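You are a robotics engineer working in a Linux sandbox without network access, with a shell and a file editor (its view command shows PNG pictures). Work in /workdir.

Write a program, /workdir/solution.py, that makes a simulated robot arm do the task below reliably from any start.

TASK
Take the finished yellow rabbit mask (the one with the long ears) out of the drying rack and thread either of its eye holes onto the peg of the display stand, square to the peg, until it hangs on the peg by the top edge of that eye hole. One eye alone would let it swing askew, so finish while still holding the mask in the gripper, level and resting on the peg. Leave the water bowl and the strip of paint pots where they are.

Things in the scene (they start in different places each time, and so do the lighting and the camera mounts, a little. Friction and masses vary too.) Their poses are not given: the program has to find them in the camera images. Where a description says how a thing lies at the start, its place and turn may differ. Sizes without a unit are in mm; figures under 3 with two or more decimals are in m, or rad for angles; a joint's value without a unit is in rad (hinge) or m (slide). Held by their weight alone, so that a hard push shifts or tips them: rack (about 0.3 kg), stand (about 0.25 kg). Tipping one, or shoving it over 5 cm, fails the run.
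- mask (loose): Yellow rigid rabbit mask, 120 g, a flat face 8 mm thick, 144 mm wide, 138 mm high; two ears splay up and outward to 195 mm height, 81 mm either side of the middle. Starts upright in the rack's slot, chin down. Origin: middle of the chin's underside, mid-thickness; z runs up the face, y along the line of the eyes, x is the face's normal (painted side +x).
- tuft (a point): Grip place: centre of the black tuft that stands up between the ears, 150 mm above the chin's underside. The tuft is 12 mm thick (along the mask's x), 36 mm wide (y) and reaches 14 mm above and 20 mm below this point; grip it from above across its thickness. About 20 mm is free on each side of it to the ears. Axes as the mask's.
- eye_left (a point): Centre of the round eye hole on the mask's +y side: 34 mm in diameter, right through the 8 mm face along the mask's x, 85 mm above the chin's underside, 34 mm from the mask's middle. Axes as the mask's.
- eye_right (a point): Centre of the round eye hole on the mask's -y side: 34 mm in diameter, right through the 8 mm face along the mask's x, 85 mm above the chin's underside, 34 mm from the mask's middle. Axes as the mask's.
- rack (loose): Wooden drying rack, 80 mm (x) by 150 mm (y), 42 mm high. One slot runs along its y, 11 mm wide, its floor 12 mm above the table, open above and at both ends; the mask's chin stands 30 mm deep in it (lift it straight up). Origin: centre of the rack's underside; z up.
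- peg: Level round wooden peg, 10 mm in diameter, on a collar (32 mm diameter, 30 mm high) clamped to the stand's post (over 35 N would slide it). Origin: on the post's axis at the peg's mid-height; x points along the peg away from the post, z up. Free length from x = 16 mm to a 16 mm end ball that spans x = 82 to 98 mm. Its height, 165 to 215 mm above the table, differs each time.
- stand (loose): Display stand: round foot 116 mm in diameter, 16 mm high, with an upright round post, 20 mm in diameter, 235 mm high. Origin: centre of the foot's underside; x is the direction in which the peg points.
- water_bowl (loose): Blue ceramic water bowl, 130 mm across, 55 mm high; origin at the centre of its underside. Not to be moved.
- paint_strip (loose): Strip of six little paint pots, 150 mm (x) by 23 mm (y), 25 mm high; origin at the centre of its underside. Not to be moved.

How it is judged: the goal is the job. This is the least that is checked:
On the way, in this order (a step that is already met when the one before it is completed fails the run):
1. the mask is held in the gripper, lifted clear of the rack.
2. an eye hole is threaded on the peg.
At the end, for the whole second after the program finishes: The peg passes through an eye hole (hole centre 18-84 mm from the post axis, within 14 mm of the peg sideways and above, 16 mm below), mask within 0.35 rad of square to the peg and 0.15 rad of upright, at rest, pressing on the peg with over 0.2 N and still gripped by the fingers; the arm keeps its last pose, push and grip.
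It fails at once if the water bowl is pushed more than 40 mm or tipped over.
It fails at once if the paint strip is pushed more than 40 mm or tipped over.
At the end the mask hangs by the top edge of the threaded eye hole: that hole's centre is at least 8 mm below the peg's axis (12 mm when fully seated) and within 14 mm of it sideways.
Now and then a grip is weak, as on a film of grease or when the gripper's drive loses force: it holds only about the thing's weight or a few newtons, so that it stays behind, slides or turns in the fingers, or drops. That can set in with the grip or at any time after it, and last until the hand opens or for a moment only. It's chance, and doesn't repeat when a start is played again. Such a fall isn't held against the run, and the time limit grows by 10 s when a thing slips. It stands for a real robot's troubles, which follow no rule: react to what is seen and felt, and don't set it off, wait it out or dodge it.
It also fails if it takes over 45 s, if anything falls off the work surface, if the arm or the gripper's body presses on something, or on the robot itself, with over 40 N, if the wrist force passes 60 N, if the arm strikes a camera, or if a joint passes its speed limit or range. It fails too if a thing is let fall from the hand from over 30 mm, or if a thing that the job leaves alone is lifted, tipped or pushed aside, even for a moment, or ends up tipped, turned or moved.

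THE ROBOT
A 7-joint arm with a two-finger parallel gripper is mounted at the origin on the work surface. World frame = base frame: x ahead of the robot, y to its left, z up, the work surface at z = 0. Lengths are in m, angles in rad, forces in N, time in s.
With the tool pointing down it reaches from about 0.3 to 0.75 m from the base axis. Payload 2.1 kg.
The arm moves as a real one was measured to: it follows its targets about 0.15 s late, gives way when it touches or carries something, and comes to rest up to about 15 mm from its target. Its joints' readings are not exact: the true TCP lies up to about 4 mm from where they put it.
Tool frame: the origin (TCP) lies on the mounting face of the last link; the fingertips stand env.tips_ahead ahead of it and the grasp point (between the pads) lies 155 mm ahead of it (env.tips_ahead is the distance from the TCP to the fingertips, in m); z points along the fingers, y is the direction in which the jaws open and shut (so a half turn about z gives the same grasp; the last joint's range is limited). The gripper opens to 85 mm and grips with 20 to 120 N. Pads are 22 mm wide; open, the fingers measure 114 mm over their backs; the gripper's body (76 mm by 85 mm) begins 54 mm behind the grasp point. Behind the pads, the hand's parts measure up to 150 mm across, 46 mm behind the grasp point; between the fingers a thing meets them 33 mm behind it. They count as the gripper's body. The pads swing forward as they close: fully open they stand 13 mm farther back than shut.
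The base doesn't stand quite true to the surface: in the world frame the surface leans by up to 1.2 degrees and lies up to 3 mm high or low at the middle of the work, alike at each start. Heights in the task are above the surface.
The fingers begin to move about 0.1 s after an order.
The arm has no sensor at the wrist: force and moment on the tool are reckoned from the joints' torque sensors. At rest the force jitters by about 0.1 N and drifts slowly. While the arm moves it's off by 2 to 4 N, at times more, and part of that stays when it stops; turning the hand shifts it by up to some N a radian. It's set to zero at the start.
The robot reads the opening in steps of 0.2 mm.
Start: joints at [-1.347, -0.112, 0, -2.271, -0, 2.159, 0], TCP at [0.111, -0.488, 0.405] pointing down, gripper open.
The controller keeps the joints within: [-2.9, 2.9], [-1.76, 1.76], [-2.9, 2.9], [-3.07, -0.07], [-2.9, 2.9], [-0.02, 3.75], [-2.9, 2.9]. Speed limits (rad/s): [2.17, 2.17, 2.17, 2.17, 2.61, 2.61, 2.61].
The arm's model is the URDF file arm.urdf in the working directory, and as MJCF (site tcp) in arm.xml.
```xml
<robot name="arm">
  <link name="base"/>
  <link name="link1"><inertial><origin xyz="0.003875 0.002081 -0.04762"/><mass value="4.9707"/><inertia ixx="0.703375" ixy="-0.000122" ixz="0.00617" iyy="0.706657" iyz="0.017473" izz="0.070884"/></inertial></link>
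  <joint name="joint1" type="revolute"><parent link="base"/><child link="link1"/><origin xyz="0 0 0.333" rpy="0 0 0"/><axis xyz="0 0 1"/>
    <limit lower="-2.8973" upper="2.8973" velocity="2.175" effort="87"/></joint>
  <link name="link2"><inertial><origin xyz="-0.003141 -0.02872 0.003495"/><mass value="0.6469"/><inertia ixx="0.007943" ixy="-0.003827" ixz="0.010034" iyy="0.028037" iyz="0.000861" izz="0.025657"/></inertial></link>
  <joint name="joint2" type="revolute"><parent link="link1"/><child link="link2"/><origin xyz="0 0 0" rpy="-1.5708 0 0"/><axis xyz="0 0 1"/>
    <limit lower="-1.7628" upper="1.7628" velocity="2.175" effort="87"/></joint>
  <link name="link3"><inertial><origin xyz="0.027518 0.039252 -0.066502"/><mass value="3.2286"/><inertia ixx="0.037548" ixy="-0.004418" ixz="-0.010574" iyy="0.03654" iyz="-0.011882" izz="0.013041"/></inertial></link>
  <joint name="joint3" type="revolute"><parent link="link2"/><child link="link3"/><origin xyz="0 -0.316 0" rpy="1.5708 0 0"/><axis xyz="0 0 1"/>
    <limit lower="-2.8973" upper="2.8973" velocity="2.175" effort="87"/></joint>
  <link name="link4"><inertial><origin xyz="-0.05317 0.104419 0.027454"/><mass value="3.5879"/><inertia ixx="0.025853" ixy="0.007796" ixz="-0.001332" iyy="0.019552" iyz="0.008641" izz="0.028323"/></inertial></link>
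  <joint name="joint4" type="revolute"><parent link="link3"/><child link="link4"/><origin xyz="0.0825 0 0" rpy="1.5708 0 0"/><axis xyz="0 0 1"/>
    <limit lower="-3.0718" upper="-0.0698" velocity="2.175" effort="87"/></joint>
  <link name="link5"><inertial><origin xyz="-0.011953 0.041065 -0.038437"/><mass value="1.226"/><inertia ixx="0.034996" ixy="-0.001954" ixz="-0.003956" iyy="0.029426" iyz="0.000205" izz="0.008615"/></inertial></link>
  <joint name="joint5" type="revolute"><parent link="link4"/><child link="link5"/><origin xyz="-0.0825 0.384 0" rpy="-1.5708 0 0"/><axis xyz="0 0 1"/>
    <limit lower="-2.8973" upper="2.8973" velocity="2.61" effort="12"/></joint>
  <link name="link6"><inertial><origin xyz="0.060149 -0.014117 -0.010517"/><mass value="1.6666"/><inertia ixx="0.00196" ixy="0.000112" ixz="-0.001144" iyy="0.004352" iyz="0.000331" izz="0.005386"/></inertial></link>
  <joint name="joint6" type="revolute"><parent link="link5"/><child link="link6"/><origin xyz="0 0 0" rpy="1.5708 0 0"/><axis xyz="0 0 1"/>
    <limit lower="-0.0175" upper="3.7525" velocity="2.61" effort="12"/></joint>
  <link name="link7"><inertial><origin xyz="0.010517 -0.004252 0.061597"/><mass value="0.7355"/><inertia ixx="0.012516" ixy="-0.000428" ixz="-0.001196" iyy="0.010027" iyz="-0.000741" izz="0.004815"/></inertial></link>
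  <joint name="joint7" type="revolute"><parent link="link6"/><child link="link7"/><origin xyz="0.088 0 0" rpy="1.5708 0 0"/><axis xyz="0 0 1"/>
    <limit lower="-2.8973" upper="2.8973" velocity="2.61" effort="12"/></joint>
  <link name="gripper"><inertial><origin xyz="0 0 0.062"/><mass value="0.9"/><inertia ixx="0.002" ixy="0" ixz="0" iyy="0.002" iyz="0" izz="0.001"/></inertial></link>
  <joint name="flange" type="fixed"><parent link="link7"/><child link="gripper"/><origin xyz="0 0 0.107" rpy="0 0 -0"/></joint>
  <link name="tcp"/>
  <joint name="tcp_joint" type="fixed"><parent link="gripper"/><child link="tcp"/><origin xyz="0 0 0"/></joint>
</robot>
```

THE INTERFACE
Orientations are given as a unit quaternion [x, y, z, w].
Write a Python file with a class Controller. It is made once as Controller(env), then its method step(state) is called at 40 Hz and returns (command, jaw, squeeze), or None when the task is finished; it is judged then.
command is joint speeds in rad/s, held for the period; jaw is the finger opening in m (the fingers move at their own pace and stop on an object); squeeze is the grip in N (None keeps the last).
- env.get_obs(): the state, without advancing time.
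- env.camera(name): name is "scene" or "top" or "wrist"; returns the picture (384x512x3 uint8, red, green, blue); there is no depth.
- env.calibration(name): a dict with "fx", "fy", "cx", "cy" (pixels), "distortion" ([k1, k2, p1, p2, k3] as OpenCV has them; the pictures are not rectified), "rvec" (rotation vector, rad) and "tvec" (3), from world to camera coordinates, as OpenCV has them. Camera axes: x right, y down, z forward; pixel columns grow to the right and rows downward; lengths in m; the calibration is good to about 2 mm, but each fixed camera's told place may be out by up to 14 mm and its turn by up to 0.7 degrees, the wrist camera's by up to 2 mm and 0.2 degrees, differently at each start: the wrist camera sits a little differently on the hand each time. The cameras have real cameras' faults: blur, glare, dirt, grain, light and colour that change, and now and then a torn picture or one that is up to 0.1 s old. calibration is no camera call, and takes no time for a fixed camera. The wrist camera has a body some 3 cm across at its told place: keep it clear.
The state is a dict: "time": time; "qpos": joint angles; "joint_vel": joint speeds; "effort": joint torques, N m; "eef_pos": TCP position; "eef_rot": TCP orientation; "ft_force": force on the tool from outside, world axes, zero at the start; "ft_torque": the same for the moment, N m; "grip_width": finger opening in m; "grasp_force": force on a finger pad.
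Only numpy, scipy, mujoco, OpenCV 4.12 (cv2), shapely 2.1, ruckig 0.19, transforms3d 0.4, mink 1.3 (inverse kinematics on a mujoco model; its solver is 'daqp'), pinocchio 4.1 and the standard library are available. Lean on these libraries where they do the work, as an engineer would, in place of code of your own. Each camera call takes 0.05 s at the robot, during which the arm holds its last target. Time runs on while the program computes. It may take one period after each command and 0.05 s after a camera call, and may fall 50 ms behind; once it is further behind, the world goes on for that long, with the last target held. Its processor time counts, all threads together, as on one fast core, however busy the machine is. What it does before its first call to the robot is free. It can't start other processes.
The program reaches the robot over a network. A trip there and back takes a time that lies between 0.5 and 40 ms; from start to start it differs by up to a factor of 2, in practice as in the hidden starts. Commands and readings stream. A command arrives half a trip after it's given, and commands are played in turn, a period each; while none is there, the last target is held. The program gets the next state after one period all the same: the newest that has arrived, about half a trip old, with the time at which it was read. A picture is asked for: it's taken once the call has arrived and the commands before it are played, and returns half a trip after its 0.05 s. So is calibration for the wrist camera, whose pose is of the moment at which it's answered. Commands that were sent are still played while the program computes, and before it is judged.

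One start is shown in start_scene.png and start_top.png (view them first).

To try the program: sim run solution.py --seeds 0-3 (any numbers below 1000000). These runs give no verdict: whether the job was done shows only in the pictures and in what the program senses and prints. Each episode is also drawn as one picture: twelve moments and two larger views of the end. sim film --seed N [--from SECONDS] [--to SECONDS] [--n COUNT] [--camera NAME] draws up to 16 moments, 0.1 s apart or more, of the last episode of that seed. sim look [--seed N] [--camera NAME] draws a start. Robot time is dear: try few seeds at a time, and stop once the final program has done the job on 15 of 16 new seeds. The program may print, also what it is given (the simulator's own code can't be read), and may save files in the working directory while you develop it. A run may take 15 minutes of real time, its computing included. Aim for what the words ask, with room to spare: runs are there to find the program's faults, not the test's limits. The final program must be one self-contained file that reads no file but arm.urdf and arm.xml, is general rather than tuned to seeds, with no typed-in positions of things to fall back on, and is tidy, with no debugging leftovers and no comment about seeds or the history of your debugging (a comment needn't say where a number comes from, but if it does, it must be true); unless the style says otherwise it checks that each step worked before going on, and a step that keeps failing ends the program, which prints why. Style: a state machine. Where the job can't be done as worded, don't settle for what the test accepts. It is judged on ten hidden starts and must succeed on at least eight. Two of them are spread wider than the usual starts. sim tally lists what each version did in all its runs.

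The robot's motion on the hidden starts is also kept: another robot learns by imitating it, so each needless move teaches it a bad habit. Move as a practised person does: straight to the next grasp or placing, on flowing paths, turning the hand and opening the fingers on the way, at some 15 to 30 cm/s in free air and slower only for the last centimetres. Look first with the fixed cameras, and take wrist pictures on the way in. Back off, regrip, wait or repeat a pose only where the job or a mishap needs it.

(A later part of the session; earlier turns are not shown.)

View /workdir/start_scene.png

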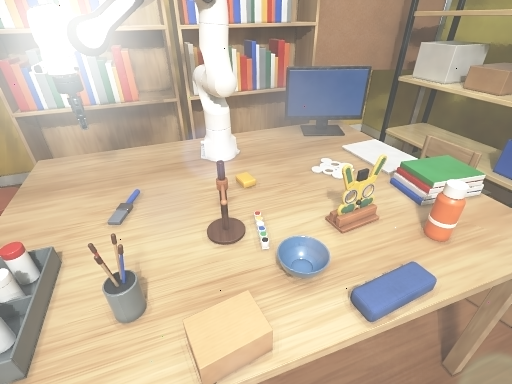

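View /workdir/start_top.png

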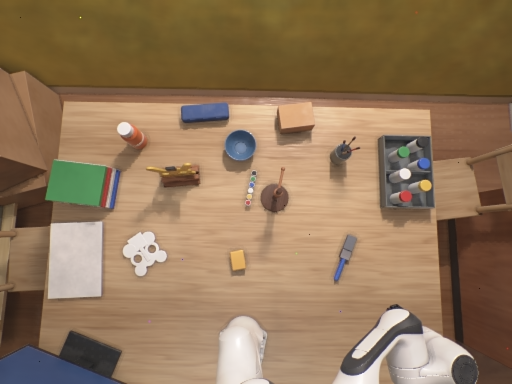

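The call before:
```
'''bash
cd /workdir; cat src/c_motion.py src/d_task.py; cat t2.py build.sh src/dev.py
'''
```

```text
# ---------------------------------------------------------------- motion

class Path:
    """The hand's wanted pose (the six numbers of pose()): a sum of overlapping strokes."""
    TURN_RADIUS = 0.2   # m of travel that one radian counts for

    def __init__(self, start):
        self.goal = np.array(start, float)
        self.strokes = []
        self.time = 0.0

    def to(self, goal, speed, accel=0.8, jerk=5.0):
        """Start a stroke from the last goal to this one, on top of those still running."""
        self.stroke(goal - self.goal, 0.0, speed, accel, jerk)

    def halt(self):
        """Drop all strokes and brake."""
        here, velocity = self.now(), (self.now() - self.now(-1e-3)) / 1e-3
        self.goal, self.strokes = here, []
        speed, accel, jerk = self.length(velocity), 1.5, 20.0
        self.stroke(velocity * (speed / accel + accel / jerk) * 0.55, speed, speed, accel, jerk)

    def length(self, change):
        return max(np.linalg.norm(change[:3]), self.TURN_RADIUS * np.abs(change[3:]).max())

    def stroke(self, change, first_speed, speed, accel, jerk):
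        length = self.length(change)
        if length < 1e-4:
            return
        request, profile = ruckig.InputParameter(1), ruckig.Trajectory(1)
        request.current_position, request.current_velocity = [0.0], [first_speed]
        request.target_position = [length]
        request.max_velocity, request.max_acceleration, request.max_jerk = [speed], [accel], [jerk]
        ruckig.Ruckig(1).calculate(request, profile)
        self.strokes.append((self.time, change / length, length, profile))
        self.goal = self.goal + change

    def advance(self):
        self.time += DT
        self.strokes = [s for s in self.strokes if self.time - s[0] < s[3].duration]

    def now(self, shift=0.0):
        return self.goal - sum(direction * (length - profile.at_time(max(self.time + shift - start, 0))[0][0])
                               for start, direction, length, profile in self.strokes)

    def time_left(self):
        return max([s[0] + s[3].duration - self.time for s in self.strokes], default=0.0)


class Arm:
    """Turns hand poses into joint speed commands.

    The arm acts as springs and dampers between its target and its joints, against dry
    friction, so the target is set ahead by the stretch that the wanted motion needs.
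    """
    JOINT_SPRING = np.array([40, 30, 50, 25, 35, 25, 10.0])
    JOINT_DAMPER = np.array([4, 6, 5, 5, 3, 2, 1.0])
    TOOL_SPRING = np.repeat([700, 13.0], 3)
    TOOL_DAMPER = np.repeat([33, 1.8], 3)
    FRICTION = np.array([0.88, 1.05, 0.65, 0.92, 0.7, 0.82, 0.42])
    DELAY = 0.11
    MAX_SPEED = 1.9

    def __init__(self):
        self.model = mujoco.MjModel.from_xml_path("arm.xml")
        self.model.opt.gravity[:] = 0
        self.data = mujoco.MjData(self.model)
        self.model.jnt_range[:] += [0.06, -0.06]
        self.model.jnt_range[3, 1] = -0.6
        self.solver = mink.Configuration(self.model)
        self.reach = mink.FrameTask("tcp", "site", 1.0, 0.5)
        self.elbow = mink.PostureTask(self.model, np.array([0, 0, 0.01, 0, 0, 0, 0]))
        self.elbow.set_target(np.zeros(7))
        self.limits = [mink.ConfigurationLimit(self.model)]
        self.load = 1.3         # N of weight at the tool that the arm doesn't offset itself
        self.correcting = True

    def start(self, q):
        self.wanted, self.target = q.copy(), q.copy()
        self.speed, self.accel, self.rub, self.trim = np.zeros((4, 7))
        self.stretch = np.zeros(7)
        self.past = deque(maxlen=16)

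    def hand(self, q):
        self.data.qpos[:] = q
        mujoco.mj_kinematics(self.model, self.data)
        T = np.eye(4)
        T[:3, :3], T[:3, 3] = self.data.site_xmat[0].reshape(3, 3), self.data.site_xpos[0]
        return T @ TOOL_TO_HAND

    def joints(self, hand, seed, rounds=2):
        self.solver.update(seed)
        self.reach.set_target(mink.SE3.from_matrix(hand @ inverse(TOOL_TO_HAND)))
        for _ in range(rounds):
            step = mink.solve_ik(self.solver, [self.reach, self.elbow], 1.0, "daqp", 1e-4,
                                 limits=self.limits)
            self.solver.integrate_inplace(step * min(1.0, 0.3 / (np.abs(step).max() + 1e-9)), 1.0)
        return self.solver.q.copy()

    def leaned(self, hand):
        """Near full stretch, lean the hand outwards about the eyes' level to keep the elbow bent."""
        radius, height = np.hypot(*hand[:2, 3]), hand[2, 3]
        stretch = np.hypot(radius - 0.088, height + GRASP_AHEAD + 0.107 - 0.333)   # shoulder to wrist
        angle = 0.008 * np.logaddexp(0, (stretch - 0.69) / 0.008) / 0.32
        pivot = pose(*apply(hand, [0, 0, -EYE_DROP]), yaw=np.arctan2(hand[1, 3], hand[0, 3]))
        return pivot @ pose(pitch=-angle) @ inverse(pivot) @ hand

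    def command(self, hand, state):
        now = state["time"]
        if self.past and now - self.past[-1][0] > 1.5 * DT:     # the target was held meanwhile
            self.past.append((now - DT, self.wanted))
        wanted = self.joints(self.leaned(hand), self.wanted)
        speed = (wanted - self.wanted) / DT
        self.accel += 0.5 * ((speed - self.speed) / DT - self.accel)
        self.wanted, self.speed = wanted, speed
        self.past.append((now, wanted))
        times, poses = map(np.array, zip(*self.past))
        error = np.array([np.interp(now - self.DELAY, times, q) for q in poses.T]) - state["qpos"]
        error = np.clip(error, -0.015, 0.015) * self.correcting

        self.data.qpos[:], self.data.qvel[:], self.data.qacc[:] = wanted, speed, self.accel
        mujoco.mj_inverse(self.model, self.data)
        J = np.zeros((6, 7))
        mujoco.mj_jacSite(self.model, self.data, J[:3], J[3:], 0)
        spring = np.diag(self.JOINT_SPRING) + J.T * self.TOOL_SPRING @ J
        damper = np.diag(self.JOINT_DAMPER) + J.T * self.TOOL_DAMPER @ J
        if self.correcting or speed.any():
            self.rub += 0.4 * (0.9 * self.FRICTION * np.tanh((speed + 2 * error) / 0.01) - self.rub)
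        if self.correcting:
            self.trim += DT * (1.3 * error - 0.6 * self.trim)
        torque = self.data.qfrc_inverse + damper @ speed + self.rub + self.load * J[2]
        self.stretch += 0.6 * (np.linalg.solve(spring, torque) - self.stretch)
        command = np.clip((wanted + self.stretch + self.trim - self.target) / DT,
                          -self.MAX_SPEED, self.MAX_SPEED)
        self.target += command * DT
        return command


# ---------------------------------------------------------------- the task

class GiveUp(Exception):
    pass


class Controller:
    """A state machine: each state is a generator that yields once a period and returns the next.

    look -> reach -> descend -> grip -> lift -> carry -> align -> thread -> seat -> verify;
    set_back, lost, regrip, withdraw and unseat deal with mishaps.
    """
    FAST = 0.28
    SQUEEZE, HARD_SQUEEZE = 80.0, 120.0
    HOVER_Z = POST_TOP + 45 * MM
    BEFORE_PEG, ON_PEG = PEG_TIP + 30 * MM, 52 * MM
    MASK_WEIGHT = 1.2
    RACK_SLACK = [0.004, 0.008, 0.004, 0.06, 0.05, 0.05]
    SLIP_SLACK = [0, 0.004, 0.008, 0.1, 0, 0]

    def __init__(self, env):
        self.arm = Arm()
        self.env = env
        self.trail = deque(maxlen=24)
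        self.failures = Counter()
        self.jaw, self.squeeze = 0.085, self.SQUEEZE
        self.path = None
        self.weak = False           # this grip was felt to weaken or seen to give way
        self.pad_force = 0.0        # when the mask's pose in the hand was last measured
        self.near_peg = self.height_known = False
        self.enter(self.look)

    def enter(self, state):
        self.name, self.running = state.__name__, state()

    def step(self, state):
        self.sense(state)
        if self.path is None:
            self.arm.start(state["qpos"])
            self.path = Path(unpose(self.hand))
        elif self.world.held and state["grip_width"] < 5 * MM:
            self.enter(self.lost)
        elif self.world.held and not self.weak and state["grasp_force"] < 0.85 * self.SQUEEZE:
            self.note(f"the grip has weakened to {state['grasp_force']:.0f} N")
            self.weak, self.squeeze = True, self.HARD_SQUEEZE
        while True:
            try:
                next(self.running)
                break
            except StopIteration as end:
                if end.value is None:
                    return None
                self.enter(end.value)
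            except GiveUp as reason:
                print(f"Giving up in '{self.name}': {reason}.")
                return None
        self.path.advance()
        return self.arm.command(pose(*self.path.now()), self.state), self.jaw, self.squeeze

    # ------------------------------------------------------------ helpers

    def sense(self, state):
        self.state = state
        self.hand = self.arm.hand(state["qpos"])
        if not self.trail or state["time"] > self.trail[-1][0]:
            self.trail.append((state["time"], state["qpos"]))

    def note(self, what):
        print(f"{self.state['time']:.1f} s, {self.name}: {what}.")

    def failed(self, why, allowed=3):
        self.failures[why] += 1
        if self.failures[why] > allowed:
            raise GiveUp(why)
        self.note(why)

    def wait(self, left=0.0):
        while self.path.time_left() > left:
            yield

    def pause(self, seconds):
        for _ in range(round(seconds / DT)):
            yield

    def shoot(self, camera):
        picture = self.env.camera(camera)
        self.sense(self.env.get_obs())
        times, joints = map(np.array, zip(*self.trail))
        then, earlier = (self.arm.hand([np.interp(times[-1] - ago, times, q) for q in joints.T])
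                         for ago in (0.05, 0.15))
        return Shot(camera, picture, then, earlier, self.state["grip_width"])

    def measure_mask(self):
        """Update the pose of the mask in the rack from the wrist camera; True if it was seen."""
        shot = self.shoot("wrist")
        fit = yield from self.world.fit(shot, ["mask"])
        if fit.share < 0.66:
            wider = yield from self.world.fit(shot, ["mask"], self.RACK_SLACK)
            if wider.share > fit.share + 0.08:
                fit = wider
        return self.world.accept(fit, 0.58)

    def measure_grip(self, tolerance=4.5 * MM):
        """Update the mask's pose in the hand from the scene camera; True if it has slipped."""
        world = self.world
        while True:
            shot, self.pad_force = self.shoot("scene"), self.state["grasp_force"]
            for slack in np.outer([1, 2.5], self.SLIP_SLACK):
                fit = yield from world.fit(shot, ["mask"], slack)
                if fit.share > 0.55:
                    break
            if fit.share > 0.4:
                break
            self.failed("can't make out the mask in the hand", 5)
        _, dy, dz, roll = (fit.x - world.x)[:4]
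        slipped = np.hypot(dy, dz) > tolerance or abs(roll) > 0.045
        if slipped:
            self.note(f"the mask has slipped {np.hypot(dy, dz) / MM:.0f} mm and turned {roll:.2f} rad in the fingers")
        elif not self.weak:
            fit = yield from world.fit(shot, ["mask"])
        world.accept(fit, 0.4)
        return slipped

    def grip_changed(self):
        return abs(self.state["grasp_force"] - self.pad_force) > 10

    def measure_peg(self):
        """Update the peg's pose from the wrist camera; True if it was seen."""
        world, shot = self.world, self.shoot("wrist")
        fit = yield from world.fit(shot, ["stand", "peg"])
        if fit.share < 0.68:
            wider = yield from world.fit(shot, ["stand", "peg"], stand_slack=True)
            if wider.share > fit.share + 0.1:
                fit, self.height_known = wider, False
        if not world.accept(fit, 0.56):
            return False
        if not (self.height_known or self.near_peg):
            # With the right peg now picked out, the first side view gives its height best.
            self.height_known = world.accept((yield from world.fit(world.first_scene, ["peg"])), 0.6)
        return True

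    def as_goal(self, hand):
        goal = unpose(hand @ inverse(pose(*self.world.x[World.ARM])))
        goal[5] = wrap(goal[5] - self.turn) + self.turn
        return goal

    def grasp_goal(self, above=0.0):
        x, y, z, _, _, yaw = self.world.x[World.MASK]
        return self.as_goal(pose(x, y, z + above, yaw=yaw + self.turn))

    def peg_goal(self, along, beside=0.0, below=0.0):
        """The hand pose that puts the level mask's eye at this place by the peg."""
        world = self.world
        hole = apply(world.frame("peg", world.x, self.hand), [along, -self.side * beside, -below])
        mask = pose(*hole, yaw=world.x[World.STAND][5]) @ pose(0, -self.side * EYE_Y, EYE_DROP)
        return self.as_goal(mask @ inverse(pose(*world.x[World.MASK])))

    def seat_goal(self, below):
        """Seat the peg a little to the tuft's side of the eye's top: it then pushes towards the
        fingers, and hardly twists the mask in them."""
        return self.peg_goal(self.ON_PEG, -5 * MM if self.weak else -2.5 * MM, below)

    def eye_by_peg(self):
        """Where the eye is now: along the peg, beside it and below it."""
        peg, mask = (self.world.frame(name, self.world.x, self.hand) for name in ("peg", "mask"))
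        return apply(inverse(peg) @ mask, [0, self.side * EYE_Y, -EYE_DROP]) * [1, -self.side, -1]

    def let_go(self):
        self.world.release()
        self.arm.load -= self.MASK_WEIGHT

    def raise_to(self, z, speed):
        self.path.to(np.r_[self.path.goal[:2], z, self.path.goal[3:]], speed)

    # ------------------------------------------------------------ states

    def look(self):
        cameras = {name: Camera(self.env.calibration(name)) for name in World.CAMERA}
        while True:
            self.world = world = World(cameras, self.hand)
            if world.survey(self.shoot("scene"), self.shoot("top")):
                break
            self.failed("can't find the mask and the stand", 5)
            yield
        # The wrist camera and the eye to be threaded go on the side of the stand.
        self.side = -np.sign(apply(inverse(pose(*world.x[World.STAND])), world.x[:3])[1])
        self.turn = 0.0 if self.side > 0 else np.pi
        return self.reach

    def reach(self):
        """Go over the stand to above the mask, bowing the path away from the arm's own base."""
        start, hover = self.path.goal, self.grasp_goal()
        hover[2] = self.HOVER_Z
        self.raise_to(self.HOVER_Z, 0.05)
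        way = (hover - start)[:2]
        share = np.clip(-start[:2] @ way / (way @ way + 1e-9), 0, 1)
        via = self.path.goal + share * (hover - self.path.goal)
        if 0 < share < 1 and np.linalg.norm(via[:2]) < 0.29:
            via[:2] = 0.33 * unit(via[:2])
            self.path.to(via, self.FAST)
            yield from self.wait(0.52)
        self.path.to(hover, self.FAST)
        yield from self.wait(0.35)
        return self.descend

    def descend(self):
        """Come down with open fingers, correcting the aim from the wrist camera."""
        self.path.to(self.grasp_goal(0.03), 0.11)
        yield from self.pause(0.25)
        seen = 0
        while seen < 2:
            if (yield from self.measure_mask()):
                seen += 1
                self.path.to(self.grasp_goal(0.03), 0.06)
            else:
                self.failed("can't make out the mask from above", 8)
            yield from self.pause(0.1 * (seen < 2))
        self.jaw = 0.032
        yield from self.wait(0.25)
        self.path.to(self.grasp_goal(), 0.07)
        yield from self.wait()
        return self.grip

    def grip(self):
        self.jaw, self.squeeze, self.arm.correcting = 0.0, self.SQUEEZE, False
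        for _ in range(round(0.9 / DT)):
            if self.state["grasp_force"] > 0.9 * self.SQUEEZE:
                break
            yield
        yield
        if not 8.5 * MM < self.state["grip_width"] < 15 * MM:
            self.failed("the fingers didn't shut on the tuft")
            return self.regrip
        self.world.take(self.hand, self.turn)
        self.arm.load += self.MASK_WEIGHT
        self.grip_pose = self.path.goal
        self.weak = self.state["grasp_force"] < 0.85 * self.SQUEEZE
        return self.set_back if self.weak else self.lift

    def lift(self):
        """Straight up, and on only when the mask is seen to be clear of the rack."""
        self.arm.correcting = True
        start = self.grip_pose[2]
        self.raise_to(max(self.peg_goal(self.BEFORE_PEG)[2], start + 70 * MM), 0.13)
        while self.path.now()[2] < start + 40 * MM:
            if self.weak and self.path.now()[2] < start + 15 * MM:
                return self.set_back
            yield
        while (yield from self.measure_grip(9 * MM)):
            self.failed("the mask is sliding in the fingers", 6)
            self.raise_to(max(self.peg_goal(self.BEFORE_PEG)[2], start + 70 * MM - self.world.x[2]), 0.1)
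            yield from self.wait(0.1)
        while self.hand[2, 3] + self.world.x[2] < start + 42 * MM and self.path.time_left():
            yield
        return self.carry

    def carry(self):
        """Round the stand to the front of the peg, looking at the peg on the way in."""
        along, beside, _ = self.eye_by_peg()
        front, wide = self.BEFORE_PEG, 0.09
        if along < -0.03 and np.interp(-0.03, [along, front], [beside, wide]) < 0.11:
            self.path.to(self.peg_goal(-0.03, 0.13), self.FAST)
            yield from self.wait(0.5)
            along, beside = -0.03, 0.13
        near = wide * unit(np.array([max(along - front, 0.08 * beside), beside]))
        self.path.to(self.peg_goal(front + near[0], near[1]), self.FAST)
        yield from self.wait(0.38)
        self.path.to(self.peg_goal(front), 0.1)
        yield from self.wait(0.42)
        yield from self.measure_peg()
        self.path.to(self.peg_goal(front), 0.05)
        return self.align

    def align(self):
        """Creep towards the end ball until the eye is seen to be in line with the peg."""
        while True:
            slipped = yield from self.measure_grip()
            self.path.to(self.peg_goal(self.BEFORE_PEG - 12 * MM), 0.03)
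            seen = yield from self.measure_peg()
            self.path.to(self.peg_goal(self.BEFORE_PEG - 12 * MM), 0.03)
            while self.path.time_left() and np.hypot(*self.eye_by_peg()[1:]) > 3.5 * MM:
                yield
            if not seen:
                self.failed("can't make out the peg", 5)
            elif slipped:
                self.failed("the mask is sliding in the fingers", 6)
            else:
                for _ in range(round(1.0 / DT)):
                    if np.hypot(*self.eye_by_peg()[1:]) < 3.5 * MM:
                        return self.thread
                    yield
                self.failed("can't bring the eye in line with the peg")

    def thread(self):
        """Slide the eye over the ball, watching the grip and that the stand stays where it is."""
        self.path.to(self.peg_goal(self.ON_PEG), 0.055)
        self.near_peg = True
        while self.eye_by_peg()[0] > PEG_TIP - 14 * MM and self.path.time_left():
            if self.grip_changed():
                self.path.halt()
                yield from self.pause(0.2)
                yield from self.measure_grip()
                self.path.to(self.peg_goal(self.eye_by_peg()[0]), 0.04)
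                yield from self.wait()
                return self.thread
            yield
        before = self.world.x.copy()
        seen = (yield from self.measure_peg()) or (yield from self.measure_peg())
        ball = [apply(self.world.frame("peg", x, self.hand), [0.09, 0, 0]) for x in (before, self.world.x)]
        if not seen or np.linalg.norm(ball[1] - ball[0]) > 6 * MM:
            self.failed("the eye wasn't seen to pass the ball freely")
            return self.withdraw
        self.path.to(self.seat_goal(4 * MM), 0.02)
        yield from self.wait(0.2)
        if self.grip_changed():
            yield from self.measure_grip()
            self.path.to(self.seat_goal(4 * MM), 0.03)
            yield from self.wait(0.1)
        return self.seat

    def seat(self):
        """Lower the mask until the peg is felt, or until it gives way in the fingers."""
        self.arm.correcting = False
        forces = []
        for limit in SEAT_DROP + np.array([4, 7, 10]) * MM:
            self.path.to(self.seat_goal(limit + 8 * MM), 0.012, 0.2)
            while self.path.time_left() and self.eye_by_peg()[2] < limit - 1.5 * MM * self.weak:
                forces.append(self.state["ft_force"][2])
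                self.free_force = np.median(forces[:24])
                if len(forces) > 10 and min(forces[-3:]) > self.free_force + (1.2 if self.weak else 1.6):
                    self.path.halt()
                    return self.verify
                yield
            self.path.halt()
            if (yield from self.measure_grip()):
                self.weak = True
                return self.verify
        self.failed("didn't feel the peg", 1)
        return self.withdraw

    def verify(self):
        yield from self.pause(0.25)
        if (yield from self.measure_grip()):
            self.weak = True
        forces = []
        for _ in range(6):
            forces.append(self.state["ft_force"][2] - self.free_force)
            yield
        along, beside, below = self.eye_by_peg()
        tilt = np.arccos(self.world.frame("mask", self.world.x, self.hand)[2, 2])
        if tilt > 0.09 or abs(beside) > 8 * MM or below < 6 * MM:
            self.failed("the mask doesn't hang true")
            return self.unseat
        if np.mean(forces) < 0.7:
            self.failed("the mask doesn't rest on the peg")
            return self.unseat
        print(f"Done at {self.state['time']:.1f} s: eye {along / MM:.0f} mm from the post, {below / MM:.1f} mm below "
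              f"and {abs(beside) / MM:.1f} mm beside the peg, tilt {tilt:.2f} rad, pressing {np.mean(forces):.1f} N.")
        return None

    def unseat(self):
        """Lift off the peg and level the mask, to seat it again."""
        self.arm.correcting = True
        self.path.to(self.seat_goal(3 * MM), 0.03)
        yield from self.wait()
        yield from self.measure_grip()
        yield from self.measure_peg()
        self.path.to(self.seat_goal(3 * MM), 0.03)
        yield from self.wait()
        return self.seat

    def withdraw(self):
        """Back off the peg the way it came, and look afresh."""
        self.path.halt()
        self.arm.correcting = True
        self.path.to(self.peg_goal(self.eye_by_peg()[0]), 0.03)
        yield from self.wait(0.2)
        self.path.to(self.peg_goal(self.BEFORE_PEG + 5 * MM), 0.06)
        yield from self.wait()
        yield from self.pause(0.3)
        self.world.loosen(slice(6, 13), 0.5 * World.STAND_SLACK)
        yield from self.measure_peg()
        return self.align

    def set_back(self):
        """The grip is weak and the chin still in the slot: stand the mask down and take it anew."""
        self.failed("the grip is too weak to carry the mask", 4)
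        self.path.halt()
        yield from self.wait()
        self.path.to(self.grip_pose, 0.06)
        yield from self.wait()
        yield from self.pause(0.1)
        self.let_go()
        self.jaw = 0.032
        yield from self.pause(0.35)
        return self.grip

    def lost(self):
        """The fingers are empty."""
        self.path.halt()
        self.let_go()
        self.failed("the mask has slipped out of the fingers")
        yield from self.wait()
        return self.regrip

    def regrip(self):
        """Open the fingers clear of the tuft and see how the mask now stands in the rack."""
        self.jaw, self.arm.correcting = 0.085, True
        self.raise_to(self.HOVER_Z, 0.15)
        yield from self.wait(0.2)
        while not self.world.accept((yield from self.world.fit(self.shoot("scene"), ["mask"], self.RACK_SLACK)), 0.55):
            self.failed("the mask isn't upright in the rack, and can't be taken by its tuft from above")
            yield from self.pause(0.2)
        return self.reach
import pickle,glob,time
exec(open('solution.py').read())
from multiprocessing import Pool
np.set_printoptions(precision=3,suppress=True,linewidth=220)
arm=Arm();wc=pickle.load(open('data/s0.pkl','rb'))['wrist_cal'];H=arm.hand(np.array([-1.347,-.11,0,-2.27,0,2.159,0]))
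def one(fn):
    d=pickle.load(open(fn,'rb'));tr=''
    if 'fits' in d:
        cams={}
        for n,v in d['cams'].items(): cams[n]=Camera.__new__(Camera);vars(cams[n]).update(v)
        pics=[d['fits'][k]['shot']['picture'] for k in(1,0)];tr=d['x'][11:13]
    else:
        cams={n:Camera(d[n+'_cal']) for n in('scene','top')};cams['wrist']=Camera(wc);pics=[d['scene'][0],d['top'][0]]
    w=World(cams,H);w.dbg2=[];t=time.process_time();ok=w.survey(*[Shot(c,p,H,H,.085) for c,p in zip(('scene','top'),pics)])
    return '%s %s %.2f %s %s %s'%(fn[5:-4],ok,time.process_time()-t,w.x[11:13],tr,np.array(w.dbg2).ravel())
print('\n'.join(Pool(4).map(one,sorted(glob.glob('data/s*.pkl')+glob.glob('data/r[3-9][0-9].pkl')+glob.glob('data/r???.pkl')))))
cat src/a_head.py src/b_vision.py src/c_motion.py src/d_task.py > solution.py; cat solution.py src/dev.py > dev.py


import pickle,os,time,copy
_C=Controller
_fit=World.fit
FITS=[]
def fit(self,shot,names,*a,**k):
    pre=(self.x.copy(),self.P.copy(),self.held);self.debug=None
    r=yield from _fit(self,shot,names,*a,**k)
    FITS.append(dict(shot=dict(vars(shot)),names=names,a=a,k=k,pre=pre,r=(r.share,r.x.copy(),r.P.copy()),debug=self.debug,t=CT[0].state['time'],state=CT[0].name))
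    return r
World.fit=fit
CT=[]
class Controller(_C):
    def __init__(s,env):
        super().__init__(env);s.log=[];CT[:]=[s];s.id=os.urandom(4).hex();s.ln=None
    def dump(s):
        w=s.world
        pickle.dump(dict(log=s.log,fits=FITS,cams={n:vars(c) for n,c in w.cameras.items()},mount=w.mount,x=w.x,side=getattr(s,'side',1)),open(f'data/p{s.id}.pkl','wb'));print('ID',s.id)
    def step(s,st):
        t=time.process_time()
        try: r=super().step(st)
        except BaseException:
            s.dump();raise
        s.log.append(dict(st=st,name=s.name,ref=s.path.now(),hand=s.arm.hand(st['qpos']),cmd=None if r is None else r[0],jaw=s.jaw,cpu=time.process_time()-t,x=s.world.x.copy()))
        if r is None: s.dump()
        return r
```

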